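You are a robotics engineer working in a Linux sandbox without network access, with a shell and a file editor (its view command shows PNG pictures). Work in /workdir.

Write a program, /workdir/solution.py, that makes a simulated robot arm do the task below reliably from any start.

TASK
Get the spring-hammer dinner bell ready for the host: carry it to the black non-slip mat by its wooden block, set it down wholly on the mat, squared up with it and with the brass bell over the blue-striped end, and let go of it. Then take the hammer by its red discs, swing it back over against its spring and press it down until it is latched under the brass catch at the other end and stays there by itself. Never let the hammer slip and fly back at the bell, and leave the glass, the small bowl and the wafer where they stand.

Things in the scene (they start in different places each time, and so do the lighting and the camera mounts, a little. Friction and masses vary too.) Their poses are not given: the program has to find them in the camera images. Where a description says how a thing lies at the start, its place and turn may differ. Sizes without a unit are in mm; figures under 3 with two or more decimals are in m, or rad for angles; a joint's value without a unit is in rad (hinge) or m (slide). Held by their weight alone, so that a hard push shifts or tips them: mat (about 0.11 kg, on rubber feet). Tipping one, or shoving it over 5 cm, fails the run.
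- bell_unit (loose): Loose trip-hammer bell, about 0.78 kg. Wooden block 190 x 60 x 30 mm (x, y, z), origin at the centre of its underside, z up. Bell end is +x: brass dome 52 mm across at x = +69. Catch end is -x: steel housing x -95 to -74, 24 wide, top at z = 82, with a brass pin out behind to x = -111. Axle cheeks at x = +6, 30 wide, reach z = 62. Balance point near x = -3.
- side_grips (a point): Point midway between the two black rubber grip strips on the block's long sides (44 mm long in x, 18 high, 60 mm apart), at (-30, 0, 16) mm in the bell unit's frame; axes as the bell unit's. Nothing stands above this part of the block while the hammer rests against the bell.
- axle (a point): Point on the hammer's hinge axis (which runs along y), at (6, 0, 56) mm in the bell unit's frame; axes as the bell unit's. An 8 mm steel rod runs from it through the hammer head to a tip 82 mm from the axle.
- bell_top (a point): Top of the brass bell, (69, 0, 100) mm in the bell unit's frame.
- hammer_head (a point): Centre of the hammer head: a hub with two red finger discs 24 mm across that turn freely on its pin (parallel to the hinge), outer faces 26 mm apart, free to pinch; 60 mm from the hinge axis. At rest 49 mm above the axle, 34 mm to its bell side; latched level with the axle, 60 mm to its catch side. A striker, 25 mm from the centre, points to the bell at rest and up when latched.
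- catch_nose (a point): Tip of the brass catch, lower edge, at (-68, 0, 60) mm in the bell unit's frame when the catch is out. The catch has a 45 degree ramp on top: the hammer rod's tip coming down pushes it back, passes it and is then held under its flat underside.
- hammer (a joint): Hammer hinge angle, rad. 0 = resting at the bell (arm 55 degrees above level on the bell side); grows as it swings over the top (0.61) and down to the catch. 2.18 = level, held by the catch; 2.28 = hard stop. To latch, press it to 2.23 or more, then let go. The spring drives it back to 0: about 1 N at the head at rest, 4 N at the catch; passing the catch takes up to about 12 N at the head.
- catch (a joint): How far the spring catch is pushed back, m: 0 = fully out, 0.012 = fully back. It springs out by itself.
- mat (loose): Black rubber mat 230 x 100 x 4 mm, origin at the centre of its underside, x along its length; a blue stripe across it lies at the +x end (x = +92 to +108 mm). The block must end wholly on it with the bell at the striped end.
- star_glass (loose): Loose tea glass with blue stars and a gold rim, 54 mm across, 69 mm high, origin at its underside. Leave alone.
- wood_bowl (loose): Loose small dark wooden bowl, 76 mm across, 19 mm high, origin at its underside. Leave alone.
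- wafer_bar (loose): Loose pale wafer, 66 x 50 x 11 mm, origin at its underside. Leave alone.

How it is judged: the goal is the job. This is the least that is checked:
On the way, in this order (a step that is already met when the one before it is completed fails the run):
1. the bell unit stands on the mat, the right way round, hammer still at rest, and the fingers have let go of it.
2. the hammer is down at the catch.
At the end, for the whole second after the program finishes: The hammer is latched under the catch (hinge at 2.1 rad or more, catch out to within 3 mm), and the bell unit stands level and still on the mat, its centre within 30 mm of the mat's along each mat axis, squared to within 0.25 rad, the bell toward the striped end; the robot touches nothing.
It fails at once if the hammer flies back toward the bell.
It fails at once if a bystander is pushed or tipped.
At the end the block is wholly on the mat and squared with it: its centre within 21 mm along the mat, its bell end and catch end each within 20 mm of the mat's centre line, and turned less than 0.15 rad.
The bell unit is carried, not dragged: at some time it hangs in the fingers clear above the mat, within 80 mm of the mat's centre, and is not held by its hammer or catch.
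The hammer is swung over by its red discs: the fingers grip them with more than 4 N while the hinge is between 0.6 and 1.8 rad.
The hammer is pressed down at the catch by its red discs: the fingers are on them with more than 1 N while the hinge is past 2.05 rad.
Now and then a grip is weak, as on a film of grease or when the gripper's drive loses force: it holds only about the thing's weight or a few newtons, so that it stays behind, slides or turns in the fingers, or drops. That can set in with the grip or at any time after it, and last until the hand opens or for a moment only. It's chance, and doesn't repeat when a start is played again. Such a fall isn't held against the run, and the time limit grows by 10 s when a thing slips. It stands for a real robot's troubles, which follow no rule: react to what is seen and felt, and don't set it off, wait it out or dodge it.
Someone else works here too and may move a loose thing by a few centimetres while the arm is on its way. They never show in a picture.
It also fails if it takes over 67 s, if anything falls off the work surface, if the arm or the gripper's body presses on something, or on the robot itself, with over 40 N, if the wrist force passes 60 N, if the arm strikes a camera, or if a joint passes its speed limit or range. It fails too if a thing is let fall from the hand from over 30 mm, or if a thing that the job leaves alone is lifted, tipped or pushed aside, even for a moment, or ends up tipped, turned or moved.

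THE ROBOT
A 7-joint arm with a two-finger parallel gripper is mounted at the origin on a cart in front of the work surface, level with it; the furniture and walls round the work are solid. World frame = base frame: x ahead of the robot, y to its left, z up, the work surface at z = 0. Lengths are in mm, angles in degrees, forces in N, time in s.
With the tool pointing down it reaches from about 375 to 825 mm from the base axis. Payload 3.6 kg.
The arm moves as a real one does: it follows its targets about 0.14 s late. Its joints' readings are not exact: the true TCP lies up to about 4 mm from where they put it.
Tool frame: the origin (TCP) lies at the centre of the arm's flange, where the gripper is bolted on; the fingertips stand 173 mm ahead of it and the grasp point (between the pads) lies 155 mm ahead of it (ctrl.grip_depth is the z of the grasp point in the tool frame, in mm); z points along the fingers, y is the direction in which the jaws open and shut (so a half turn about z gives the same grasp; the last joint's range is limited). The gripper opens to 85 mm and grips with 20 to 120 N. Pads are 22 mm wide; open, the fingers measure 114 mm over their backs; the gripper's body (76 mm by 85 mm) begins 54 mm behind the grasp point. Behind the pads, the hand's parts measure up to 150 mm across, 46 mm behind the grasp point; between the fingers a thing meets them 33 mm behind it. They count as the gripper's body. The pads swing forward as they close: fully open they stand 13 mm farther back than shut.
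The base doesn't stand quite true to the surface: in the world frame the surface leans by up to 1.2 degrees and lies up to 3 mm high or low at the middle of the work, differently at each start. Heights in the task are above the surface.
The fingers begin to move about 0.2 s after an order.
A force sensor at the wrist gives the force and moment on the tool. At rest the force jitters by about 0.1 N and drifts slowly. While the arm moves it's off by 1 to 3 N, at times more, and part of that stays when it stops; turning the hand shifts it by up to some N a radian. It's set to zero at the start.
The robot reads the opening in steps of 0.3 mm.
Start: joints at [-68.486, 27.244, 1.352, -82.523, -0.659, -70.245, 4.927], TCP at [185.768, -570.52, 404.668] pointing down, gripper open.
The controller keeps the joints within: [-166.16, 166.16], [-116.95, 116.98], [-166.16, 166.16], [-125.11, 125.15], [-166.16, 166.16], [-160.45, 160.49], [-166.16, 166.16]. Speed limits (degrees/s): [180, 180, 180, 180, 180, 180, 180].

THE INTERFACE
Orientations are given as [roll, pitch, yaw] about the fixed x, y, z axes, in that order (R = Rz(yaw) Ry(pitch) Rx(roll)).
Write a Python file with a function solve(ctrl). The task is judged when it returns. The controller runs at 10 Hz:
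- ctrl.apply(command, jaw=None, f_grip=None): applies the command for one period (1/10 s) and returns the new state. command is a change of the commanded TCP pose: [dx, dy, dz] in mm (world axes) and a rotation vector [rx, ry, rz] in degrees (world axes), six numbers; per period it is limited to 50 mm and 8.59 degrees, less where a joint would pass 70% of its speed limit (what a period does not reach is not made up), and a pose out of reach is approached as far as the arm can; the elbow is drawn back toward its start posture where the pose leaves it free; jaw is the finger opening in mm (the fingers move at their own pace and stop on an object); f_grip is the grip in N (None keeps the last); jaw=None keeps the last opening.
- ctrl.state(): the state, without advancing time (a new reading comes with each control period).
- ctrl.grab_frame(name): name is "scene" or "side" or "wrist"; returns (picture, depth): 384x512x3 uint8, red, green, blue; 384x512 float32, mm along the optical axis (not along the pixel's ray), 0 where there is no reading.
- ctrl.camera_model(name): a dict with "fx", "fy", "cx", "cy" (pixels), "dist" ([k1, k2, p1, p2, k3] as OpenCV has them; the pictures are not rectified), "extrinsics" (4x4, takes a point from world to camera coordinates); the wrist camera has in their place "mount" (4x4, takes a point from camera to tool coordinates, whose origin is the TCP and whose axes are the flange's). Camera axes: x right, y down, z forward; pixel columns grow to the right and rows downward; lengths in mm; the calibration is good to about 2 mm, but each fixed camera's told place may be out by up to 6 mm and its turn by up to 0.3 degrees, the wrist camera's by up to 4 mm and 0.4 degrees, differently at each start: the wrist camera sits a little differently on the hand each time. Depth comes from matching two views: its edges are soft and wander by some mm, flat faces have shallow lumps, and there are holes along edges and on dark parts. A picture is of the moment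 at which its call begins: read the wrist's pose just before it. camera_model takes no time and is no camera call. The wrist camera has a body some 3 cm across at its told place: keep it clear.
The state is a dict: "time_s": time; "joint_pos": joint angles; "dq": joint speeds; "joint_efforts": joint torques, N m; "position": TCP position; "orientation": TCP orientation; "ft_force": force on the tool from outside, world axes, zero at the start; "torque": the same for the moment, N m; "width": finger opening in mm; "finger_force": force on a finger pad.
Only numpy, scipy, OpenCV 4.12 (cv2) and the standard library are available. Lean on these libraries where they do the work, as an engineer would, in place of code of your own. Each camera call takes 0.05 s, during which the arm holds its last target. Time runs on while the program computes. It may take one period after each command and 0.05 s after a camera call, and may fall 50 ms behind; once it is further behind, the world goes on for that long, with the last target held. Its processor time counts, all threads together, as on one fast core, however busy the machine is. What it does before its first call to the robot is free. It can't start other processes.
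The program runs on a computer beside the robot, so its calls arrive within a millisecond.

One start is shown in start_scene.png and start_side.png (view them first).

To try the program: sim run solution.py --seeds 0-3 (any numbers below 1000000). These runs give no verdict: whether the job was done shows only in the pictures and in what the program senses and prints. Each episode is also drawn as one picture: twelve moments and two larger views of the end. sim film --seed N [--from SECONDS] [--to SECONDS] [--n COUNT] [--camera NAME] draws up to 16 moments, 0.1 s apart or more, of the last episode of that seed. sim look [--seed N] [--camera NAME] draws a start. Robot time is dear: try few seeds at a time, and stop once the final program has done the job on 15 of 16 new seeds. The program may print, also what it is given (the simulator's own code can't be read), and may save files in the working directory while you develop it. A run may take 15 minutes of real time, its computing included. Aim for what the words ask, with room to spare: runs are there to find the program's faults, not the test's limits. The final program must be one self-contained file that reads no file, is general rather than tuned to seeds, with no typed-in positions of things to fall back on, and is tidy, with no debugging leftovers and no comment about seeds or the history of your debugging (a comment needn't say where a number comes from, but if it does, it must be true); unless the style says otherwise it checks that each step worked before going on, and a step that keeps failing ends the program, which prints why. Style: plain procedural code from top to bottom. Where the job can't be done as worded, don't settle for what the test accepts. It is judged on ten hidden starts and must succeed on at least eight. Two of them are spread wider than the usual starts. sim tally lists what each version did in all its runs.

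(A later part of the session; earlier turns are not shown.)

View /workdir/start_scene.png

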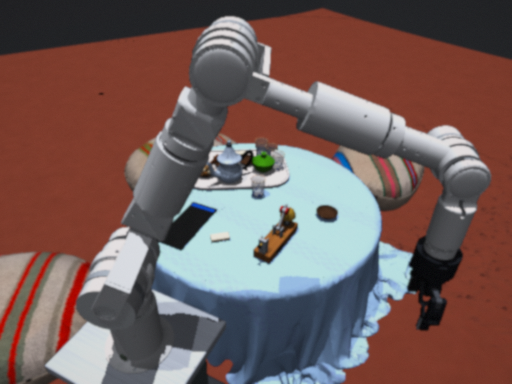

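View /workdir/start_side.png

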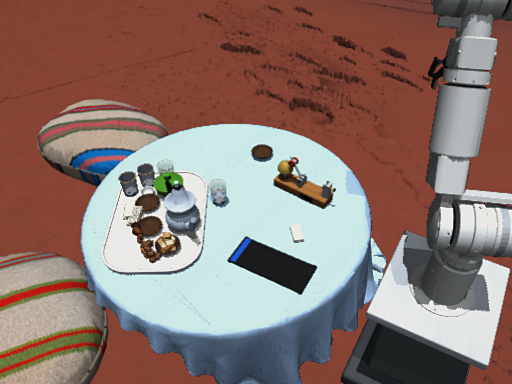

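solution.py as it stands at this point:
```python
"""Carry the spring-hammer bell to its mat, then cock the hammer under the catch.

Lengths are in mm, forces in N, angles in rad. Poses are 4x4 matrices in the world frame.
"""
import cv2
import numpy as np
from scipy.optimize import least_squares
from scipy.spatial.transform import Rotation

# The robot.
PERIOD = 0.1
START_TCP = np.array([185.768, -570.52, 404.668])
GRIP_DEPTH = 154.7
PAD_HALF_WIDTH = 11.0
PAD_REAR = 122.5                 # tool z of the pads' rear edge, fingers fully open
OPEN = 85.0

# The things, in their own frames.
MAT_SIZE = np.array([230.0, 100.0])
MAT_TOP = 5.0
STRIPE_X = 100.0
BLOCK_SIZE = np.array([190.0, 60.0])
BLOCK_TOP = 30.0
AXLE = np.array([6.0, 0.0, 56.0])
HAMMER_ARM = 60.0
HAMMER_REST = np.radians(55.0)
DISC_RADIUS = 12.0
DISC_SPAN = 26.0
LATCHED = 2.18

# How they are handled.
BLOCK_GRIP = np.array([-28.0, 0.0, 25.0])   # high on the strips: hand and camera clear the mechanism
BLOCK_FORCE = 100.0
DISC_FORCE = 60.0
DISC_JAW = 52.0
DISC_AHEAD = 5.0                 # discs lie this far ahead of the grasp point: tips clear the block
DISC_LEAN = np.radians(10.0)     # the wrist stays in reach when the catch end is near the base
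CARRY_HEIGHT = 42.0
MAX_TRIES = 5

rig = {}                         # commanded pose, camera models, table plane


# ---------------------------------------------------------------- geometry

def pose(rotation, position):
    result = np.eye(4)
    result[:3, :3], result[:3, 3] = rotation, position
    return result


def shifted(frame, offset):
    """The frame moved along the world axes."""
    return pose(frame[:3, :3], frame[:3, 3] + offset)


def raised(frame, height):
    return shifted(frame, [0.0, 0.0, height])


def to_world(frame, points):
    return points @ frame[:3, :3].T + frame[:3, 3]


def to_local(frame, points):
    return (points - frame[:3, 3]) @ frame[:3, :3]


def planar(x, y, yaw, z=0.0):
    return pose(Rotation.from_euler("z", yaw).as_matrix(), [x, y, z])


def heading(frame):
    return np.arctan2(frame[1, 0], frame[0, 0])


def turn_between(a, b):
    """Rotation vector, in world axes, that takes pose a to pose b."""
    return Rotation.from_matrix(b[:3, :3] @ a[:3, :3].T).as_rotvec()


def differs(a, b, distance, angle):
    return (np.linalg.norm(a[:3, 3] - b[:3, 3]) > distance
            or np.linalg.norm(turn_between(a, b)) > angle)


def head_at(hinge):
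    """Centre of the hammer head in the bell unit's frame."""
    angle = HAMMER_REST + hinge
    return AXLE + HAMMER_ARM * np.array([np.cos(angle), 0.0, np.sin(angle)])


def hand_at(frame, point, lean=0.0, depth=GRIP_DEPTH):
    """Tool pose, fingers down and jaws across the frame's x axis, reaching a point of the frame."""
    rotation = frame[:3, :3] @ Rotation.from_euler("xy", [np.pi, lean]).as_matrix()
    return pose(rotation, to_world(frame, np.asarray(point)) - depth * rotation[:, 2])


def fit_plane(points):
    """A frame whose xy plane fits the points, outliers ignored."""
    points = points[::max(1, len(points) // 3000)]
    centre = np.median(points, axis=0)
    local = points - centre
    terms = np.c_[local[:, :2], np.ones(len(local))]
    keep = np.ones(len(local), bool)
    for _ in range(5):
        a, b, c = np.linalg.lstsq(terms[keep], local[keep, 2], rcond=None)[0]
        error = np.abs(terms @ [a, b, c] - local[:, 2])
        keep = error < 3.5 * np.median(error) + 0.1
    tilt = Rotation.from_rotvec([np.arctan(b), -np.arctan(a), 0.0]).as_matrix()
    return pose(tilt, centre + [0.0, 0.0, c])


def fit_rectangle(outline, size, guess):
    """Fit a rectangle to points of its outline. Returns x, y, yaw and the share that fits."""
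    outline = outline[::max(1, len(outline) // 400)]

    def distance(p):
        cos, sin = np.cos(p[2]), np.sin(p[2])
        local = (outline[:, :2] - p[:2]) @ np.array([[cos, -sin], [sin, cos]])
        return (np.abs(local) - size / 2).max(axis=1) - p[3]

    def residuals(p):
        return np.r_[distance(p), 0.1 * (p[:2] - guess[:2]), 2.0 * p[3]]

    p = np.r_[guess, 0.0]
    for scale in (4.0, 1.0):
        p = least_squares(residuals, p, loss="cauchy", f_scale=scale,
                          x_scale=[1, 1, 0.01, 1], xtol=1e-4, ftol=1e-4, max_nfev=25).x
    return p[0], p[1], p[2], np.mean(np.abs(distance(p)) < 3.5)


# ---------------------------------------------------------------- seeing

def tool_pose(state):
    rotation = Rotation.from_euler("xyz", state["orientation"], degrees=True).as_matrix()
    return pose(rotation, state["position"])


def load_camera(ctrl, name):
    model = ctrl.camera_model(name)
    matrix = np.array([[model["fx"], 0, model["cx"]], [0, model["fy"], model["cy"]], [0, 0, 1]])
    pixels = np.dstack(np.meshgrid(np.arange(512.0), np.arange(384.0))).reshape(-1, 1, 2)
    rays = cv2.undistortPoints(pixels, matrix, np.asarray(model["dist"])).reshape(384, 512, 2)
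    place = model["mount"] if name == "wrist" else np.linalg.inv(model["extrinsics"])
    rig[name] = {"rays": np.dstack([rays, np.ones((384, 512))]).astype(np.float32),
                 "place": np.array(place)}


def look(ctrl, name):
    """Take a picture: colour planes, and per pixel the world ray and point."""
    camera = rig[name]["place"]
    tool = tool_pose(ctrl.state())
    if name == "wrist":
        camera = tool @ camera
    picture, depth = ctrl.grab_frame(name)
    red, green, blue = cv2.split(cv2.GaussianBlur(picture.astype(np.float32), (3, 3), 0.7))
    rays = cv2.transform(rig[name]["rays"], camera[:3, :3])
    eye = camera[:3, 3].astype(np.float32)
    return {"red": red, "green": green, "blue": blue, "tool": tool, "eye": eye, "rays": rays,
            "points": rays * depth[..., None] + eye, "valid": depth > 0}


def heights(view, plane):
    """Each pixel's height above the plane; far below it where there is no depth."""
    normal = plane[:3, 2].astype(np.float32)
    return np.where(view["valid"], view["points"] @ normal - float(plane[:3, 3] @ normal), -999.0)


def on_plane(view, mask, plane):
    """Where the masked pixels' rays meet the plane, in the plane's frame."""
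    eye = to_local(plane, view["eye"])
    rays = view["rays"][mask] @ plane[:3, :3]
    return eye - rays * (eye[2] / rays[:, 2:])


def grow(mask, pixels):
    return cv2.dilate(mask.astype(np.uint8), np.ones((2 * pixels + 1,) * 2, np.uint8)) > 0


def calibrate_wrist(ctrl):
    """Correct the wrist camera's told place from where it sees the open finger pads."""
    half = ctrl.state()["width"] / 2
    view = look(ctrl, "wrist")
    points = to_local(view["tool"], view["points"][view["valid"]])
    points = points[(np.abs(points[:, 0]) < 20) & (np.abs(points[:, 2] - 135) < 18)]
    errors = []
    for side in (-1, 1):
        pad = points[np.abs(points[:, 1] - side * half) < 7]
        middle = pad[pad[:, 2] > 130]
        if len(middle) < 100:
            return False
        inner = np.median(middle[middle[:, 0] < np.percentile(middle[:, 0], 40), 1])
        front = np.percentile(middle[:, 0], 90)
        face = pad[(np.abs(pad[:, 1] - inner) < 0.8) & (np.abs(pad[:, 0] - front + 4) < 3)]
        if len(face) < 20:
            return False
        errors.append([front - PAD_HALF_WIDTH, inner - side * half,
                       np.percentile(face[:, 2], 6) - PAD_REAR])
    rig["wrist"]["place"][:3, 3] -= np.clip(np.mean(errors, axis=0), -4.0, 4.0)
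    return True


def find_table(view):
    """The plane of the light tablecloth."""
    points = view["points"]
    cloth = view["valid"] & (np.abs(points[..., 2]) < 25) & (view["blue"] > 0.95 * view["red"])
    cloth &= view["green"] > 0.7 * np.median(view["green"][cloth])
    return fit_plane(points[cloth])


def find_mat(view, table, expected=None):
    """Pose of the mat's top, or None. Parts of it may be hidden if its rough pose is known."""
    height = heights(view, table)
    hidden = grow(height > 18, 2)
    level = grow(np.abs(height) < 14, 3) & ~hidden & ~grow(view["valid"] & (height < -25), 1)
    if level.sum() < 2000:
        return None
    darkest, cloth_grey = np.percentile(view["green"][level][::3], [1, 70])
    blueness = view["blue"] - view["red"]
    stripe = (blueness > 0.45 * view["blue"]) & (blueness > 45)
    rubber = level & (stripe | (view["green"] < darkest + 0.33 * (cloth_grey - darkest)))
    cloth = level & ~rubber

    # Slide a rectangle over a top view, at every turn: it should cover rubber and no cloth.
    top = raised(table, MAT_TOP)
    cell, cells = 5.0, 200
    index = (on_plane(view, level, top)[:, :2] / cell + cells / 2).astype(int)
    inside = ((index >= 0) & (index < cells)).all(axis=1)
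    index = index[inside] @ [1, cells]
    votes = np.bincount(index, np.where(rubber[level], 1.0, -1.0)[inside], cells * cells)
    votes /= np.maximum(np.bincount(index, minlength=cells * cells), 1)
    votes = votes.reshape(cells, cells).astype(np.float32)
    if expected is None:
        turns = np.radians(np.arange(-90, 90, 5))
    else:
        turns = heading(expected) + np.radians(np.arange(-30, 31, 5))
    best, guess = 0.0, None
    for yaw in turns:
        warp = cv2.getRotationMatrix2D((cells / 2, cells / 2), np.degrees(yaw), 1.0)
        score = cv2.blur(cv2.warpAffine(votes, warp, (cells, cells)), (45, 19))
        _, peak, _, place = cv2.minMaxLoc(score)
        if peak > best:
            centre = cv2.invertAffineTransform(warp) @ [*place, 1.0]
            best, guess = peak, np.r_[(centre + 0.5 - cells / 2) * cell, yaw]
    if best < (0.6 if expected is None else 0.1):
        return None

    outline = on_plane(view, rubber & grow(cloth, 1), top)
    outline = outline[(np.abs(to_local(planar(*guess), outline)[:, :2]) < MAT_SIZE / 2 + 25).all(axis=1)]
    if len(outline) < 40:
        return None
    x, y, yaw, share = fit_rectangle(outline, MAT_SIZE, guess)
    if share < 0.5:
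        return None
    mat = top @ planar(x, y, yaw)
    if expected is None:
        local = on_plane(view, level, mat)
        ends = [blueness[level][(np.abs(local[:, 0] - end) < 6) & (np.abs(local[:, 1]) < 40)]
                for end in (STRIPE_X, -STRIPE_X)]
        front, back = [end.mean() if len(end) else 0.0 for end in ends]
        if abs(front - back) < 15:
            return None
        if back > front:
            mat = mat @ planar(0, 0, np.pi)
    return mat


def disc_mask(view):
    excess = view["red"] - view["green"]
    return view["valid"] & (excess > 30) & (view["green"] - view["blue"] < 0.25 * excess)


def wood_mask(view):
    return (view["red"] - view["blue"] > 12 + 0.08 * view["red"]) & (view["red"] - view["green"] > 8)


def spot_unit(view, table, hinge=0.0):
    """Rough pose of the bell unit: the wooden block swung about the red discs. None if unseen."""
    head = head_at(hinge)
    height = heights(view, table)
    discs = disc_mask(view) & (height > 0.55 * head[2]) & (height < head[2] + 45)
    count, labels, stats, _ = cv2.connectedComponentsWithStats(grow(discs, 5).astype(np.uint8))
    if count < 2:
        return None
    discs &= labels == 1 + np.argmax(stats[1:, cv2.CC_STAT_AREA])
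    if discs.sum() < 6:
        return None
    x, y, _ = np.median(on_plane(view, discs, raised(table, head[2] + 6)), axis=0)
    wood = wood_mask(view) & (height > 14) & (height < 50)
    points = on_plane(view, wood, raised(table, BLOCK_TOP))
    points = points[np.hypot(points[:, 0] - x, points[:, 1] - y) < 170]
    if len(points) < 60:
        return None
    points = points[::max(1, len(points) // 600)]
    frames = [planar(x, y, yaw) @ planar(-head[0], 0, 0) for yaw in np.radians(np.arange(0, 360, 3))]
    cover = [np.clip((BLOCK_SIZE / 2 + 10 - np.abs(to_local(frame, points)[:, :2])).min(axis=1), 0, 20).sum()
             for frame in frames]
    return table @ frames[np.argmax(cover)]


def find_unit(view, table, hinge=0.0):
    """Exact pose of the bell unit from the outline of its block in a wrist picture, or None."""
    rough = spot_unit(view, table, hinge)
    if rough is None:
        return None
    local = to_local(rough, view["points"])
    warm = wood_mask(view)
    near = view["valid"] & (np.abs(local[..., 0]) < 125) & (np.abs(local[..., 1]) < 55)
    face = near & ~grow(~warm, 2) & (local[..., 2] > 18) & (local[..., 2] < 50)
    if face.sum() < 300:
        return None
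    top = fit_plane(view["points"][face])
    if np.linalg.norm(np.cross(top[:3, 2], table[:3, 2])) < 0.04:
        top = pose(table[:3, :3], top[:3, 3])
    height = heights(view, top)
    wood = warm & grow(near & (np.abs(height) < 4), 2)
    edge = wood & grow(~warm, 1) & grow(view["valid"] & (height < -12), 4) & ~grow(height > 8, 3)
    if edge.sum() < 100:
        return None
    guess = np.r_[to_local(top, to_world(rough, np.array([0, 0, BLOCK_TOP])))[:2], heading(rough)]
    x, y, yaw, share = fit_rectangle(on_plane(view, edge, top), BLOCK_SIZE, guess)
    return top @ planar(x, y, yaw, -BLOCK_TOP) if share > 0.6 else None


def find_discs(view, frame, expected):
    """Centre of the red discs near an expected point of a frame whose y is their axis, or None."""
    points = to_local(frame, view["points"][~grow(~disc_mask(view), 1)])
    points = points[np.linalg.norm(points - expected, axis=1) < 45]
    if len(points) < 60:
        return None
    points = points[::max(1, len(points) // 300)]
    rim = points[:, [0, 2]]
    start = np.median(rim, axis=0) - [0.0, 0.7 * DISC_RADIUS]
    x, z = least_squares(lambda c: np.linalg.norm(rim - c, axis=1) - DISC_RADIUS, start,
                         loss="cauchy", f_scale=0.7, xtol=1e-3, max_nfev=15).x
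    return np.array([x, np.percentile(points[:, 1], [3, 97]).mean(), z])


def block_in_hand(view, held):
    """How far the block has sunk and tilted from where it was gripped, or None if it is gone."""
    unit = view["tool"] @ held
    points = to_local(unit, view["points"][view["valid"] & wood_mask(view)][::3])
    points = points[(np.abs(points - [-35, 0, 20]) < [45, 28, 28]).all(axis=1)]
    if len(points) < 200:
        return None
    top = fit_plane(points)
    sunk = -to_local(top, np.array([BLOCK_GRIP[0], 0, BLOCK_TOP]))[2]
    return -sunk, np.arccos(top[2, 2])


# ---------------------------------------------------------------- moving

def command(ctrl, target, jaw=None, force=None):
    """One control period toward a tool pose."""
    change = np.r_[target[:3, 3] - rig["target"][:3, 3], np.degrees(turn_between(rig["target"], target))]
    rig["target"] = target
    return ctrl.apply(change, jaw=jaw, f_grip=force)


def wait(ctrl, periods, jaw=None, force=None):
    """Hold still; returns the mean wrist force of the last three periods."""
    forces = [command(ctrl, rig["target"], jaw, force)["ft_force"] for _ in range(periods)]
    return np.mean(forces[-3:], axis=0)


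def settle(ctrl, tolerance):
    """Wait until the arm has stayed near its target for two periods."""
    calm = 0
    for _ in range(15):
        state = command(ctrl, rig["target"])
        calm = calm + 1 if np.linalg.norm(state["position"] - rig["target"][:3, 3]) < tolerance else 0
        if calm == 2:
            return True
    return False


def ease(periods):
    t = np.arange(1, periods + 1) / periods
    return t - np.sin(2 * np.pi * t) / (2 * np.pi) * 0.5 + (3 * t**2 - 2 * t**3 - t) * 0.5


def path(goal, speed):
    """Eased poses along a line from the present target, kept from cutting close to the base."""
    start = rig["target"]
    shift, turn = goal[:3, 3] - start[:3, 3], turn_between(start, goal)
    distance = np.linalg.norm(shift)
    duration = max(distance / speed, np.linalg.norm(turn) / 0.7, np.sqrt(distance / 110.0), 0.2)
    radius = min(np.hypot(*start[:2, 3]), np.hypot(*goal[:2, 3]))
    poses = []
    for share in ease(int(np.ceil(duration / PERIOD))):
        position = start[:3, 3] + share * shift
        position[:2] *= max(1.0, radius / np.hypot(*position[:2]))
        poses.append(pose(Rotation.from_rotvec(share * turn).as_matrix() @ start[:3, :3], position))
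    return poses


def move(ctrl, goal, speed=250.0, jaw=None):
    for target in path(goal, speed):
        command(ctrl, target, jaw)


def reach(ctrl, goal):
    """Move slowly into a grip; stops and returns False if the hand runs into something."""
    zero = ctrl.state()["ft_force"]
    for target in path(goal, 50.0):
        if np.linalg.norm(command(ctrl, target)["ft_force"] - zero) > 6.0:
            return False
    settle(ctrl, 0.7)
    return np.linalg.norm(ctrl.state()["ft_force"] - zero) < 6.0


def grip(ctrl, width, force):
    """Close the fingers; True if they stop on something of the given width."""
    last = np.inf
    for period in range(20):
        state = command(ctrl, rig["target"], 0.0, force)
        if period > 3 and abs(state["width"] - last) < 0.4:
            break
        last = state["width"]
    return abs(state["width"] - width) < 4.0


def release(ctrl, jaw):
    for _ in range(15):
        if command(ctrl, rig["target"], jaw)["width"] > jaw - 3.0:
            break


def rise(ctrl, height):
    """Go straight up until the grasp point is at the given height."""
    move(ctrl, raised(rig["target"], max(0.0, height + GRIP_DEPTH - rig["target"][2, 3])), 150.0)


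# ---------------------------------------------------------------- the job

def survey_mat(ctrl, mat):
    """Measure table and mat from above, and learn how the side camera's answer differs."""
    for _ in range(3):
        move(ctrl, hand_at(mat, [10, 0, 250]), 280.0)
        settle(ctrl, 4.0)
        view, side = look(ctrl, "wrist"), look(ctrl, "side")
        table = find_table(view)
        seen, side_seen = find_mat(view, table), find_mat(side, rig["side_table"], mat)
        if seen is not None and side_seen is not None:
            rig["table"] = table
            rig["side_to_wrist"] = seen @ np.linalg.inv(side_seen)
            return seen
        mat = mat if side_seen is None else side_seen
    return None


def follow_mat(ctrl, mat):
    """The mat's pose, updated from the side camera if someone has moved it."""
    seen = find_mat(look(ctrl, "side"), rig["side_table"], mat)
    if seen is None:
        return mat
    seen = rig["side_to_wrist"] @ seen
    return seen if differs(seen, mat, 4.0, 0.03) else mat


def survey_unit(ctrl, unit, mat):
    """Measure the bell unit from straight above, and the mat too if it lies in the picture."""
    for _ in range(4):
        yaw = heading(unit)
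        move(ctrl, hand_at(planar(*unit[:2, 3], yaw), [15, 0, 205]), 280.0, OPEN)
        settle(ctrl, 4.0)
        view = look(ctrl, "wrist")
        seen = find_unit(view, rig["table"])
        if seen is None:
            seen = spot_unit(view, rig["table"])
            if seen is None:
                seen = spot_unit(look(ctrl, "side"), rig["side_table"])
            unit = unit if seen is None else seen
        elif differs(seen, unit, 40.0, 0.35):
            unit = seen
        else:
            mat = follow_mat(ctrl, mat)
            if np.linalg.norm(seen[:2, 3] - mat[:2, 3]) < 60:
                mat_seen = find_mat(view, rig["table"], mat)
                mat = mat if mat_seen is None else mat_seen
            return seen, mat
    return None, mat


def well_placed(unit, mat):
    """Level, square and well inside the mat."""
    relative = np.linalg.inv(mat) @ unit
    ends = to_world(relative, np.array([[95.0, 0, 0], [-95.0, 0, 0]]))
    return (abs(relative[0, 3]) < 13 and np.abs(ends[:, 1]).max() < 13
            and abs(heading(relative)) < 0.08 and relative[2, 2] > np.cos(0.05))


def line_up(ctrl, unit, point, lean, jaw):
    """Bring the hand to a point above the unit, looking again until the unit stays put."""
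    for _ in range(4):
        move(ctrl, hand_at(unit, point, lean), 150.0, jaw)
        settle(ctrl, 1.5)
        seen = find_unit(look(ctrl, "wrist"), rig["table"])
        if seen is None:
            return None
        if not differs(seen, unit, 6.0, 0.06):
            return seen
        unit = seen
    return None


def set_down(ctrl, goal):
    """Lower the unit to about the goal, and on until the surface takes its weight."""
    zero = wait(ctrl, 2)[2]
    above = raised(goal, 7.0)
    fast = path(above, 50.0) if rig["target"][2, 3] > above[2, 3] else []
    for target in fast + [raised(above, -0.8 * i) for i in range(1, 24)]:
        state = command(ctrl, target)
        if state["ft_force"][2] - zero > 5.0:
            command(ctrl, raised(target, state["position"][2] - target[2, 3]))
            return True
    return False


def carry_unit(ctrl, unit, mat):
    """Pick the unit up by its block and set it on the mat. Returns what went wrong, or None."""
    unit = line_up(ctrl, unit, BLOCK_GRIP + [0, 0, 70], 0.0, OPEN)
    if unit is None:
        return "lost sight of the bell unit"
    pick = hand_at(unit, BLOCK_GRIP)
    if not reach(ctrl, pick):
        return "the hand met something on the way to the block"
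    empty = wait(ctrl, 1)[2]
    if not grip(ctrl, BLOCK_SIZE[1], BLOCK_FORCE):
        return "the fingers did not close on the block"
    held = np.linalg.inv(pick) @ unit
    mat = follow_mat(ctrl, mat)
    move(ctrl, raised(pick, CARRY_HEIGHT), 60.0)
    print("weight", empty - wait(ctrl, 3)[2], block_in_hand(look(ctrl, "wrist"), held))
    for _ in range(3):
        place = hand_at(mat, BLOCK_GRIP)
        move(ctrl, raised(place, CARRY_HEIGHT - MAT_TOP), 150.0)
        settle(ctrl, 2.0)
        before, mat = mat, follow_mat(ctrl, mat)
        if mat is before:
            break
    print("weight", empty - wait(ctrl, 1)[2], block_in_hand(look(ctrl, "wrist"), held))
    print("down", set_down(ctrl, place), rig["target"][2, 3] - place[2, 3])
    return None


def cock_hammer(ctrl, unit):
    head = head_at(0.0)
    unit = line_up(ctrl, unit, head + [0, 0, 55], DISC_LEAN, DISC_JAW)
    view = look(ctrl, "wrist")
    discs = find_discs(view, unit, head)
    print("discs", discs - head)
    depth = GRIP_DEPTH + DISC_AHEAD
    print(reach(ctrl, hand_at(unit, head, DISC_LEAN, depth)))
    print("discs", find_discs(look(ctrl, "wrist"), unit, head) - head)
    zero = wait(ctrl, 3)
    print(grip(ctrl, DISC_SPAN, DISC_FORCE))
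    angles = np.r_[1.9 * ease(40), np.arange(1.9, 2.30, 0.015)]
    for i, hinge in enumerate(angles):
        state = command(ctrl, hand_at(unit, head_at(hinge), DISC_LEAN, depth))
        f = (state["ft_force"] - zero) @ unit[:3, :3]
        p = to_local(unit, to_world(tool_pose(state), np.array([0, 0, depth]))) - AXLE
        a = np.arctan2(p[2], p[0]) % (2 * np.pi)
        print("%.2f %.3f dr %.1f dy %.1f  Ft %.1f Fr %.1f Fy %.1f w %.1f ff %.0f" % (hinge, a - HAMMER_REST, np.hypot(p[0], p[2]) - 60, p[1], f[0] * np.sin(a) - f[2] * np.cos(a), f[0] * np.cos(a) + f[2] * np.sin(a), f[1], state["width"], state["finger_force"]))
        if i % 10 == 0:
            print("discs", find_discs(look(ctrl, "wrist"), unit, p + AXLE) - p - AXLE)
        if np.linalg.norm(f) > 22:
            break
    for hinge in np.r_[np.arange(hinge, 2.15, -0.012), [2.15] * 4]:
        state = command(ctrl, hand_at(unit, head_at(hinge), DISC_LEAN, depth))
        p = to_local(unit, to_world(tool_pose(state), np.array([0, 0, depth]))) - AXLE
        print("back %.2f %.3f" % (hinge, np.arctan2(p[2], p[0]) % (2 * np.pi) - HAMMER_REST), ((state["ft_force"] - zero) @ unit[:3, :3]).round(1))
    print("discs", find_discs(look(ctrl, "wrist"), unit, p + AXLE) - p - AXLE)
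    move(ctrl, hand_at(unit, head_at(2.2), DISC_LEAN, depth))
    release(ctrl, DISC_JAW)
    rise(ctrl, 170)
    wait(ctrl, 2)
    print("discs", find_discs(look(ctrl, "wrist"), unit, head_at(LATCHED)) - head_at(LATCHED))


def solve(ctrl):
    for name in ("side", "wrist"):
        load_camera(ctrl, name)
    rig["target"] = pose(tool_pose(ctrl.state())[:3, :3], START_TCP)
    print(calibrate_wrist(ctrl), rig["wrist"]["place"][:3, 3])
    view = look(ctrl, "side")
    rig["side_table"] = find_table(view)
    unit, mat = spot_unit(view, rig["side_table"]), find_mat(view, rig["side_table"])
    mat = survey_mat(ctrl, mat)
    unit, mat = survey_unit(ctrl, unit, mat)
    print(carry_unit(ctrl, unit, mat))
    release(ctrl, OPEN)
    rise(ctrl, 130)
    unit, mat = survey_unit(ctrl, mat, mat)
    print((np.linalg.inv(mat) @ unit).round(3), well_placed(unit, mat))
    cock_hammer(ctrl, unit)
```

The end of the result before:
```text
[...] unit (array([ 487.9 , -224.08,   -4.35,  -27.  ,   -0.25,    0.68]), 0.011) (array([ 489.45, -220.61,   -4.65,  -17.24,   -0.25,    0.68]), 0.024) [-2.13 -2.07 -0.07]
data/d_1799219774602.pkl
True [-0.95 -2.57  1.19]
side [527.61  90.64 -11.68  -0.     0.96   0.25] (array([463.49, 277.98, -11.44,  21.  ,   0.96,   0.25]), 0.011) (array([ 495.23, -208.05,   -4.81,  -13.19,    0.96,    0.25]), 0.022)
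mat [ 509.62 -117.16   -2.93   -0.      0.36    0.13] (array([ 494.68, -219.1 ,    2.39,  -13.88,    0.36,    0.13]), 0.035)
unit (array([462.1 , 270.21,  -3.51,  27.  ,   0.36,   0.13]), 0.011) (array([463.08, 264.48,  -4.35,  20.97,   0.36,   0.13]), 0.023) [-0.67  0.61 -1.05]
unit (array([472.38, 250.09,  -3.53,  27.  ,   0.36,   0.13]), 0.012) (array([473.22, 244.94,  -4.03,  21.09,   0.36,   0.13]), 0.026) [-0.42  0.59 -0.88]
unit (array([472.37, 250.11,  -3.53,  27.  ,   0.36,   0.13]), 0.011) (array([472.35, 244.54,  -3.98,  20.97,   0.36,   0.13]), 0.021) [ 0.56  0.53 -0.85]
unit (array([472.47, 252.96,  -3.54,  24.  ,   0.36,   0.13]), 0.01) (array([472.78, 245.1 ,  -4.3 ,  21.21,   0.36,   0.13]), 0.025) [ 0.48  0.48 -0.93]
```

```bash
cd /workdir; cat > dev.py <<'E'
import pickle, time, numpy as np, traceback
ns={}
exec(compile(open('/workdir/solution.py').read(),'solution.py','exec'),ns)
class Log:
    def __init__(s,c): s.c=c; s.log=[]; s.frames=[]; s.grip_depth=c.grip_depth
    def state(s): return s.c.state()
    def camera_model(s,n): return s.c.camera_model(n)
    def apply(s,u,jaw=None,f_grip=None):
        r=s.c.apply(u,jaw=jaw,f_grip=f_grip); s.log.append((r,ns['rig']['target'].copy(),jaw)); return r
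    def grab_frame(s,n):
        st=s.c.state(); f=s.c.grab_frame(n); s.frames.append((n,st,f)); return f
def solve(ctrl):
    np.set_printoptions(precision=2,suppress=True,linewidth=200)
    l=Log(ctrl)
    try: ns['solve'](l)
    except Exception: print(traceback.format_exc())
    name='data/r_%d.pkl'%(time.time()*1000%1e8); print(name,'end',ctrl.state()['time_s'])
    pickle.dump({'log':l.log,'frames':l.frames,'m':{n:ctrl.camera_model(n) for n in ('side','wrist')},'rig':ns['rig']},open(name,'wb'))
E
sim run dev.py --seeds 0
```

```text
seed 0: stopped at 12.10 s: the force at the wrist passed 60 N (12.1 s)
  peaks (forces smoothed over 0.04 s; joint_speed as a share of its limit): {'wrist_N': 60.56, 'joint_speed': 0.25}
  printed:
    True [73.17  7.78 31.93]
    the hand met something on the way to the block
seed 0 drawn, picture: /workdir/pics/film_6_0.png
1 run
```

```bash
cd /workdir; sim film --seed 0 --from 9.5 --to 12.1 --n 12 --camera wrist; sim film --seed 0 --from 10.5 --to 12.1 --n 8 --camera side
```

View /workdir/pics/film_6_0.png

```text
picture: /workdir/pics/part_0_0.png
picture: /workdir/pics/part_1_0.png
```

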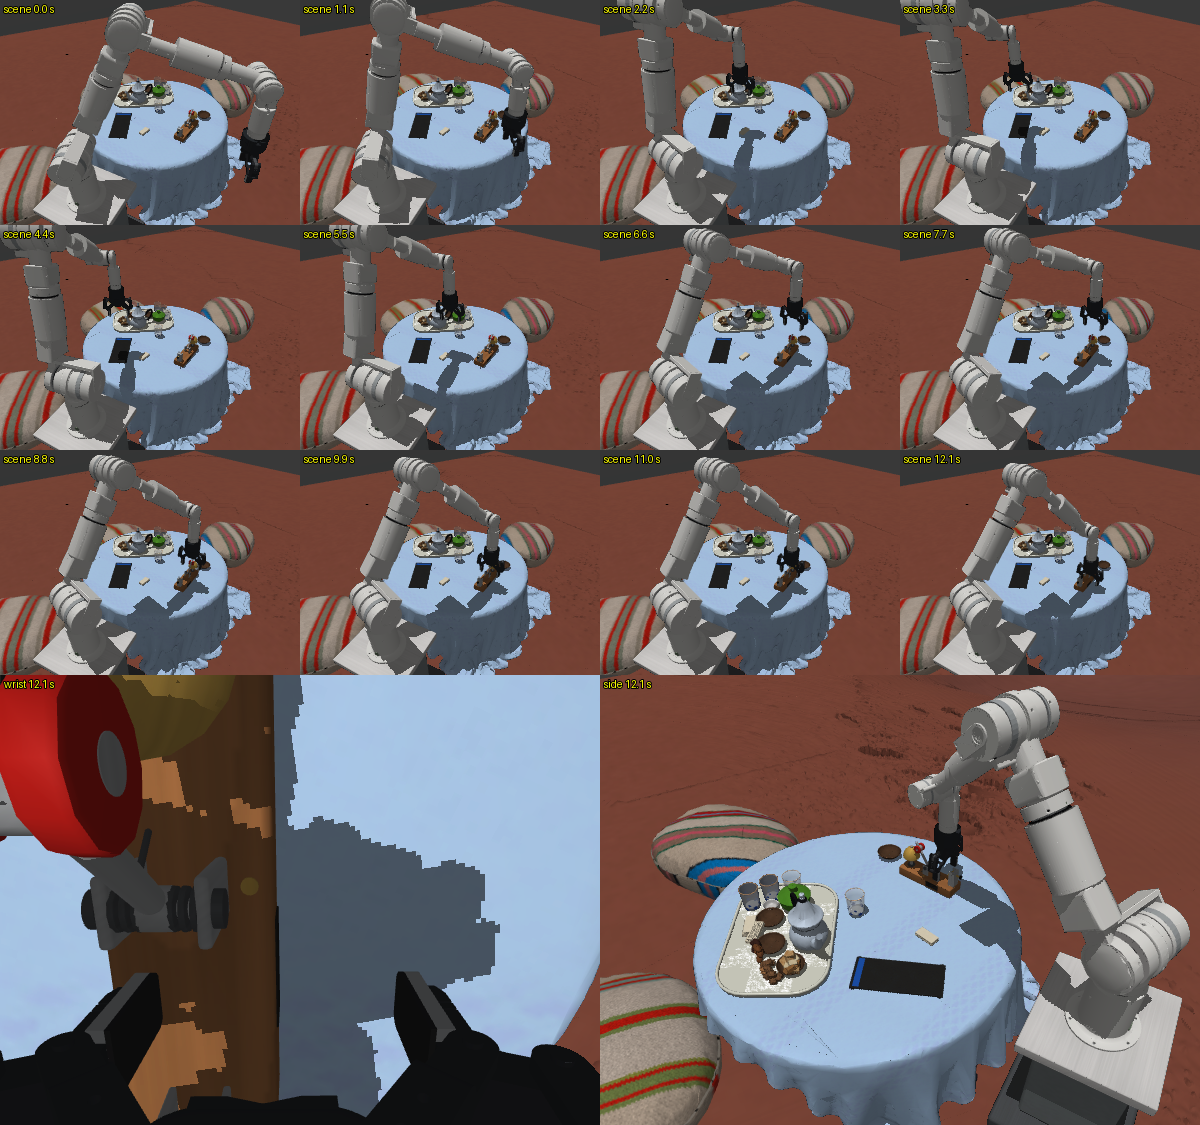

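```bash
cd /workdir; python3 - <<'E'
s=open('solution.py').read()
a=s.index('def settle(');b=s.index('def grip(')
s=s[:a]+'''def settle(ctrl, tolerance):
    """Wait until the arm stays near its target; a lasting shortfall is commanded again."""
    for _ in range(2):
        calm = 0
        for _ in range(12):
            state = command(ctrl, rig["target"])
            error = np.linalg.norm(state["position"] - rig["target"][:3, 3])
            calm = calm + 1 if error < tolerance else 0
            if calm == 2:
                return True
        if error < 3.0:
            return True
        goal, rig["target"] = rig["target"], tool_pose(state)
        move(ctrl, goal, 100.0)
    return False


def ease(periods):
    """Shares of a move done after each period, starting and ending at rest."""
    return (1 - np.cos(np.pi * np.arange(1, periods + 1) / periods)) / 2


def path(goal, speed):
    """Eased poses along a line from the present target, kept from cutting close to the base."""
    start = rig["target"]
    shift, turn = goal[:3, 3] - start[:3, 3], turn_between(start, goal)
    distance = np.linalg.norm(shift)
    duration = max(distance / speed, np.linalg.norm(turn) / 0.7, np.sqrt(distance / 110.0), 0.2)
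    radius = min(np.hypot(*start[:2, 3]), np.hypot(*goal[:2, 3]))
    poses = []
    for share in ease(int(np.ceil(duration / PERIOD))):
        position = start[:3, 3] + share * shift
        position[:2] *= max(1.0, radius / np.hypot(*position[:2]))
        poses.append(pose(Rotation.from_rotvec(share * turn).as_matrix() @ start[:3, :3], position))
    return poses


def move(ctrl, goal, speed=250.0, jaw=None):
    for target in path(goal, speed):
        command(ctrl, target, jaw)


def reach(ctrl, goal):
    """Move down into a grip; backs off and returns False if the hand runs into something."""
    zero = ctrl.state()["ft_force"]
    for target in path(goal, 40.0) + [goal] * 2:
        state = command(ctrl, target)
        if np.linalg.norm(state["ft_force"] - zero) > 5.0:
            command(ctrl, raised(tool_pose(state), 10.0))
            return False
    return settle(ctrl, 0.7)


'''+s[b:]
s=s.replace('280.0','240.0')
open('solution.py','w').write(s)
E
sim run dev.py --seeds 0
```

```text
seed 0: ran (34.23 s, 0.07 s of it while the program computed)
  peaks (forces smoothed over 0.04 s; joint_speed as a share of its limit): {'wrist_N': 21.37, 'joint_speed': 0.24}
  printed:
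    True [73.17  7.78 31.93]
    weight 7.640220729628622 (np.float64(0.8075208239929732), np.float64(0.020925520134884124))
    weight 7.133642392414447 (np.float64(0.6930246830072847), np.float64(0.021821629861263524))
    down True 1.189052952509087
    None
    [[  1.    -0.06  -0.   438.22]
     [  0.06   1.     0.   -28.12]
     [ -0.     0.     1.     0.48]
     [  0.     0.     0.     1.  ]] False
    discs [-3.43  0.02 -0.95]
    True
    discs [-3.65 -0.21 -0.68]
    True
    0.00 -0.017 dr 0.5 dy -0.3  Ft -2.7 Fr 4.0 Fy 1.6 w 24.7 ff 63
    discs [-4.64  0.05 -0.65]
    0.01 -0.018 dr 0.5 dy -0.3  Ft -2.7 Fr 3.9 Fy 1.3 w 24.7 ff 63
    0.03 -0.017 dr 0.4 dy -0.3  Ft -2.9 Fr 6.3 Fy 1.4 w 24.7 ff 63
    0.05 -0.018 dr 0.4 dy -0.3  Ft -2.9 Fr 10.2 Fy 2.0 w 24.7 ff 64
    0.07 -0.013 dr 0.4 dy -0.3  Ft 0.3 Fr 10.0 Fy 1.8 w 24.7 ff 63
    0.10 0.002 dr 0.3 dy -0.3  Ft 1.4 Fr 9.9 Fy 1.6 w 24.7 ff 63
    0.14 0.029 dr 0.3 dy -0.3  Ft 0.9 Fr 10.5 Fy 0.9 w 24.7 ff 63
    0.18 0.062 dr 0.3 dy -0.2  Ft 1.7 Fr 10.8 Fy 0.8 w 24.7 ff 63
    0.23 0.101 dr 0.2 dy -0.3  Ft 1.6 Fr 11.5 Fy 1.1 w 24.7 ff 64
    0.28 0.145 dr 0.2 dy -0.4  Ft 1.9 Fr 12.2 Fy 2.7 w 24.7 ff 64
    0.33 0.193 dr 0.2 dy -0.5  Ft 1.5 Fr 12.9 Fy 3.4 w 24.7 ff 64
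    discs [-4.49  0.06 -0.57]
    0.39 0.260 dr 0.1 dy -0.5  Ft 2.1 Fr 14.1 Fy 3.0 w 24.7 ff 64
    0.45 0.308 dr 0.1 dy -0.5  Ft 1.2 Fr 15.3 Fy 3.6 w 24.7 ff 64
    0.52 0.368 dr -0.0 dy -0.6  Ft 2.3 Fr 16.4 Fy 3.6 w 24.7 ff 64
    0.59 0.433 dr -0.1 dy -0.6  Ft 2.2 Fr 17.9 Fy 3.8 w 24.7 ff 65
    0.66 0.503 dr -0.2 dy -0.6  Ft 1.5 Fr 19.5 Fy 3.8 w 24.7 ff 65
    0.73 0.578 dr -0.3 dy -0.7  Ft 2.3 Fr 21.0 Fy 4.4 w 24.7 ff 65
    0.80 0.686 dr -0.4 dy -0.7  Ft 2.0 Fr 20.3 Fy 3.9 w 24.7 ff 65
    0.88 0.768 dr -0.4 dy -0.8  Ft 2.2 Fr 20.1 Fy 3.7 w 24.7 ff 65
    0.95 0.854 dr -0.5 dy -0.8  Ft 2.0 Fr 19.4 Fy 3.8 w 24.7 ff 65
    1.02 0.940 dr -0.5 dy -0.9  Ft 1.8 Fr 17.9 Fy 3.2 w 24.7 ff 64
    discs [-4.68 -0.04 -0.33]
    1.10 1.044 dr -0.6 dy -1.0  Ft 2.0 Fr 15.5 Fy 3.4 w 24.7 ff 64
    1.17 1.111 dr -0.6 dy -1.0  Ft 1.8 Fr 13.4 Fy 2.8 w 24.7 ff 64
    1.24 1.185 dr -0.6 dy -1.0  Ft 2.4 Fr 10.9 Fy 2.3 w 24.7 ff 64
    1.31 1.258 dr -0.7 dy -1.1  Ft 2.5 Fr 8.9 Fy 2.1 w 24.7 ff 63
    1.38 1.329 dr -0.7 dy -1.1  Ft 2.5 Fr 7.1 Fy 1.7 w 24.7 ff 63
    1.45 1.397 dr -0.7 dy -1.1  Ft 2.4 Fr 5.8 Fy 1.3 w 24.7 ff 63
    1.51 1.458 dr -0.7 dy -1.2  Ft 2.9 Fr 3.9 Fy 0.3 w 24.7 ff 63
    1.57 1.513 dr -0.7 dy -1.2  Ft 2.3 Fr 4.4 Fy 1.1 w 24.7 ff 63
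    1.62 1.561 dr -0.7 dy -1.2  Ft 2.6 Fr 3.5 Fy 0.6 w 24.7 ff 63
    1.67 1.602 dr -0.7 dy -1.2  Ft 2.6 Fr 2.9 Fy -0.4 w 24.7 ff 63
    discs [-4.65 -0.04 -0.61]
    1.72 1.644 dr -0.7 dy -1.1  Ft 2.9 Fr 2.8 Fy -1.0 w 24.7 ff 63
    1.76 1.676 dr -0.8 dy -1.1  Ft 2.7 Fr 2.7 Fy -1.2 w 24.7 ff 63
    1.80 1.724 dr -0.8 dy -1.2  Ft 2.8 Fr 2.3 Fy -0.7 w 24.7 ff 63
    1.83 1.769 dr -0.8 dy -1.2  Ft 3.1 Fr 2.6 Fy -1.0 w 24.7 ff 63
    1.85 1.808 dr -0.8 dy -1.2  Ft 3.4 Fr 2.5 Fy -1.1 w 24.7 ff 63
    1.87 1.839 dr -0.8 dy -1.2  Ft 2.5 Fr 2.6 Fy -1.1 w 24.7 ff 63
    1.89 1.863 dr -0.8 dy -1.2  Ft 2.6 Fr 2.1 Fy -0.9 w 24.7 ff 63
    1.90 1.880 dr -0.9 dy -1.3  Ft 3.0 Fr 2.3 Fy -1.2 w 24.7 ff 63
    1.90 1.891 dr -0.9 dy -1.3  Ft 3.1 Fr 2.5 Fy -0.9 w 24.7 ff 63
    1.90 1.897 dr -0.9 dy -1.3  Ft 2.9 Fr 2.6 Fy -1.0 w 24.7 ff 63
    discs [-4.79  0.06 -0.66]
    1.91 1.900 dr -0.9 dy -1.3  Ft 2.9 Fr 2.7 Fy -1.1 w 24.7 ff 63
    1.93 1.911 dr -0.9 dy -1.3  Ft 2.9 Fr 3.0 Fy -0.8 w 24.7 ff 63
    1.94 1.925 dr -0.9 dy -1.3  Ft 2.9 Fr 2.7 Fy -1.0 w 24.7 ff 63
    1.96 1.940 dr -0.9 dy -1.3  Ft 3.0 Fr 2.6 Fy -1.0 w 24.7 ff 63
    1.97 1.955 dr -0.9 dy -1.2  Ft 3.1 Fr 2.4 Fy -1.9 w 24.7 ff 63
    1.99 1.969 dr -0.9 dy -1.2  Ft 2.8 Fr 2.4 Fy -2.2 w 24.7 ff 63
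    2.00 1.981 dr -0.9 dy -1.3  Ft 6.3 Fr 3.5 Fy -1.6 w 24.7 ff 63
    2.02 1.994 dr -0.9 dy -1.3  Ft 7.0 Fr 3.7 Fy -1.6 w 24.7 ff 63
    2.03 2.009 dr -0.9 dy -1.3  Ft 7.1 Fr 3.7 Fy -1.3 w 24.7 ff 63
    2.05 2.023 dr -0.9 dy -1.3  Ft 7.6 Fr 3.9 Fy -1.4 w 24.7 ff 63
    discs [-4.68  0.11 -0.55]
    2.06 2.041 dr -0.9 dy -1.3  Ft 8.4 Fr 3.8 Fy -1.2 w 24.7 ff 63
    2.08 2.055 dr -0.9 dy -1.3  Ft 5.8 Fr 3.3 Fy -1.8 w 24.7 ff 63
    2.09 2.072 dr -0.9 dy -1.3  Ft 5.1 Fr 2.9 Fy -1.7 w 24.7 ff 63
    2.11 2.089 dr -0.9 dy -1.3  Ft 4.4 Fr 2.4 Fy -2.2 w 24.7 ff 63
    2.12 2.105 dr -0.9 dy -1.3  Ft 4.0 Fr 2.7 Fy -2.0 w 24.7 ff 63
    2.14 2.121 dr -0.9 dy -1.3  Ft 3.8 Fr 2.5 Fy -1.9 w 24.7 ff 63
    2.15 2.137 dr -0.9 dy -1.3  Ft 3.1 Fr 2.4 Fy -2.8 w 24.7 ff 63
    2.17 2.154 dr -0.9 dy -1.2  Ft 0.8 Fr 2.1 Fy -3.4 w 24.7 ff 62
    2.18 2.174 dr -1.2 dy -0.4  Ft -0.2 Fr 1.1 Fy -2.4 w 24.7 ff 62
    2.20 2.182 dr -1.2 dy -0.4  Ft 3.5 Fr 1.4 Fy -2.3 w 24.7 ff 63
    discs [-4.65 -0.14 -0.59]
    2.21 2.200 dr -1.2 dy -0.5  Ft 3.3 Fr 1.1 Fy -2.0 w 24.7 ff 63
    2.23 2.213 dr -1.2 dy -0.5  Ft 3.5 Fr 0.8 Fy -1.9 w 24.7 ff 63
    2.24 2.228 dr -1.2 dy -0.5  Ft 3.5 Fr 0.8 Fy -1.9 w 24.7 ff 63
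    2.26 2.244 dr -1.2 dy -0.5  Ft 3.4 Fr 0.4 Fy -2.3 w 24.7 ff 63
    2.27 2.259 dr -1.2 dy -0.5  Ft 3.4 Fr 0.7 Fy -1.9 w 24.7 ff 63
    2.29 2.275 dr -1.2 dy -0.5  Ft 3.9 Fr 0.2 Fy -1.9 w 24.7 ff 63
    back 2.29 2.285 [-0.5 -1.3  7.9]
    back 2.28 2.286 [-0.6 -1.2  8.7]
    back 2.27 2.286 [-0.2 -1.4  8.4]
    back 2.25 2.285 [ 0.2 -1.2  8.3]
    back 2.24 2.285 [ 0.5 -1.2  8. ]
    back 2.23 2.285 [ 0.2 -1.2  7.8]
    back 2.22 2.285 [ 0.5 -1.   7.7]
    back 2.21 2.280 [ 1.4 -1.7  3.9]
    back 2.19 2.263 [ 4.6 -1.5  3.3]
    back 2.18 2.235 [ 4.8 -1.6  2.9]
    back 2.17 2.209 [ 4.3 -1.5  3.1]
    back 2.16 2.188 [ 4.  -1.8  3. ]
    back 2.15 2.174 [ 3.8 -2.  -0.9]
    back 2.15 2.171 [ 1.5 -0.8 -4.1]
    back 2.15 2.170 [ 1.3 -0.6 -5.2]
    back 2.15 2.167 [ 0.9 -0.6 -5.2]
    discs [-4.57  0.03 -0.82]
    discs [-2.87  1.15 -0.47]
    data/r_20193409.pkl end 32.85
seed 0 drawn, picture: /workdir/pics/film_7_0.png
1 run
```

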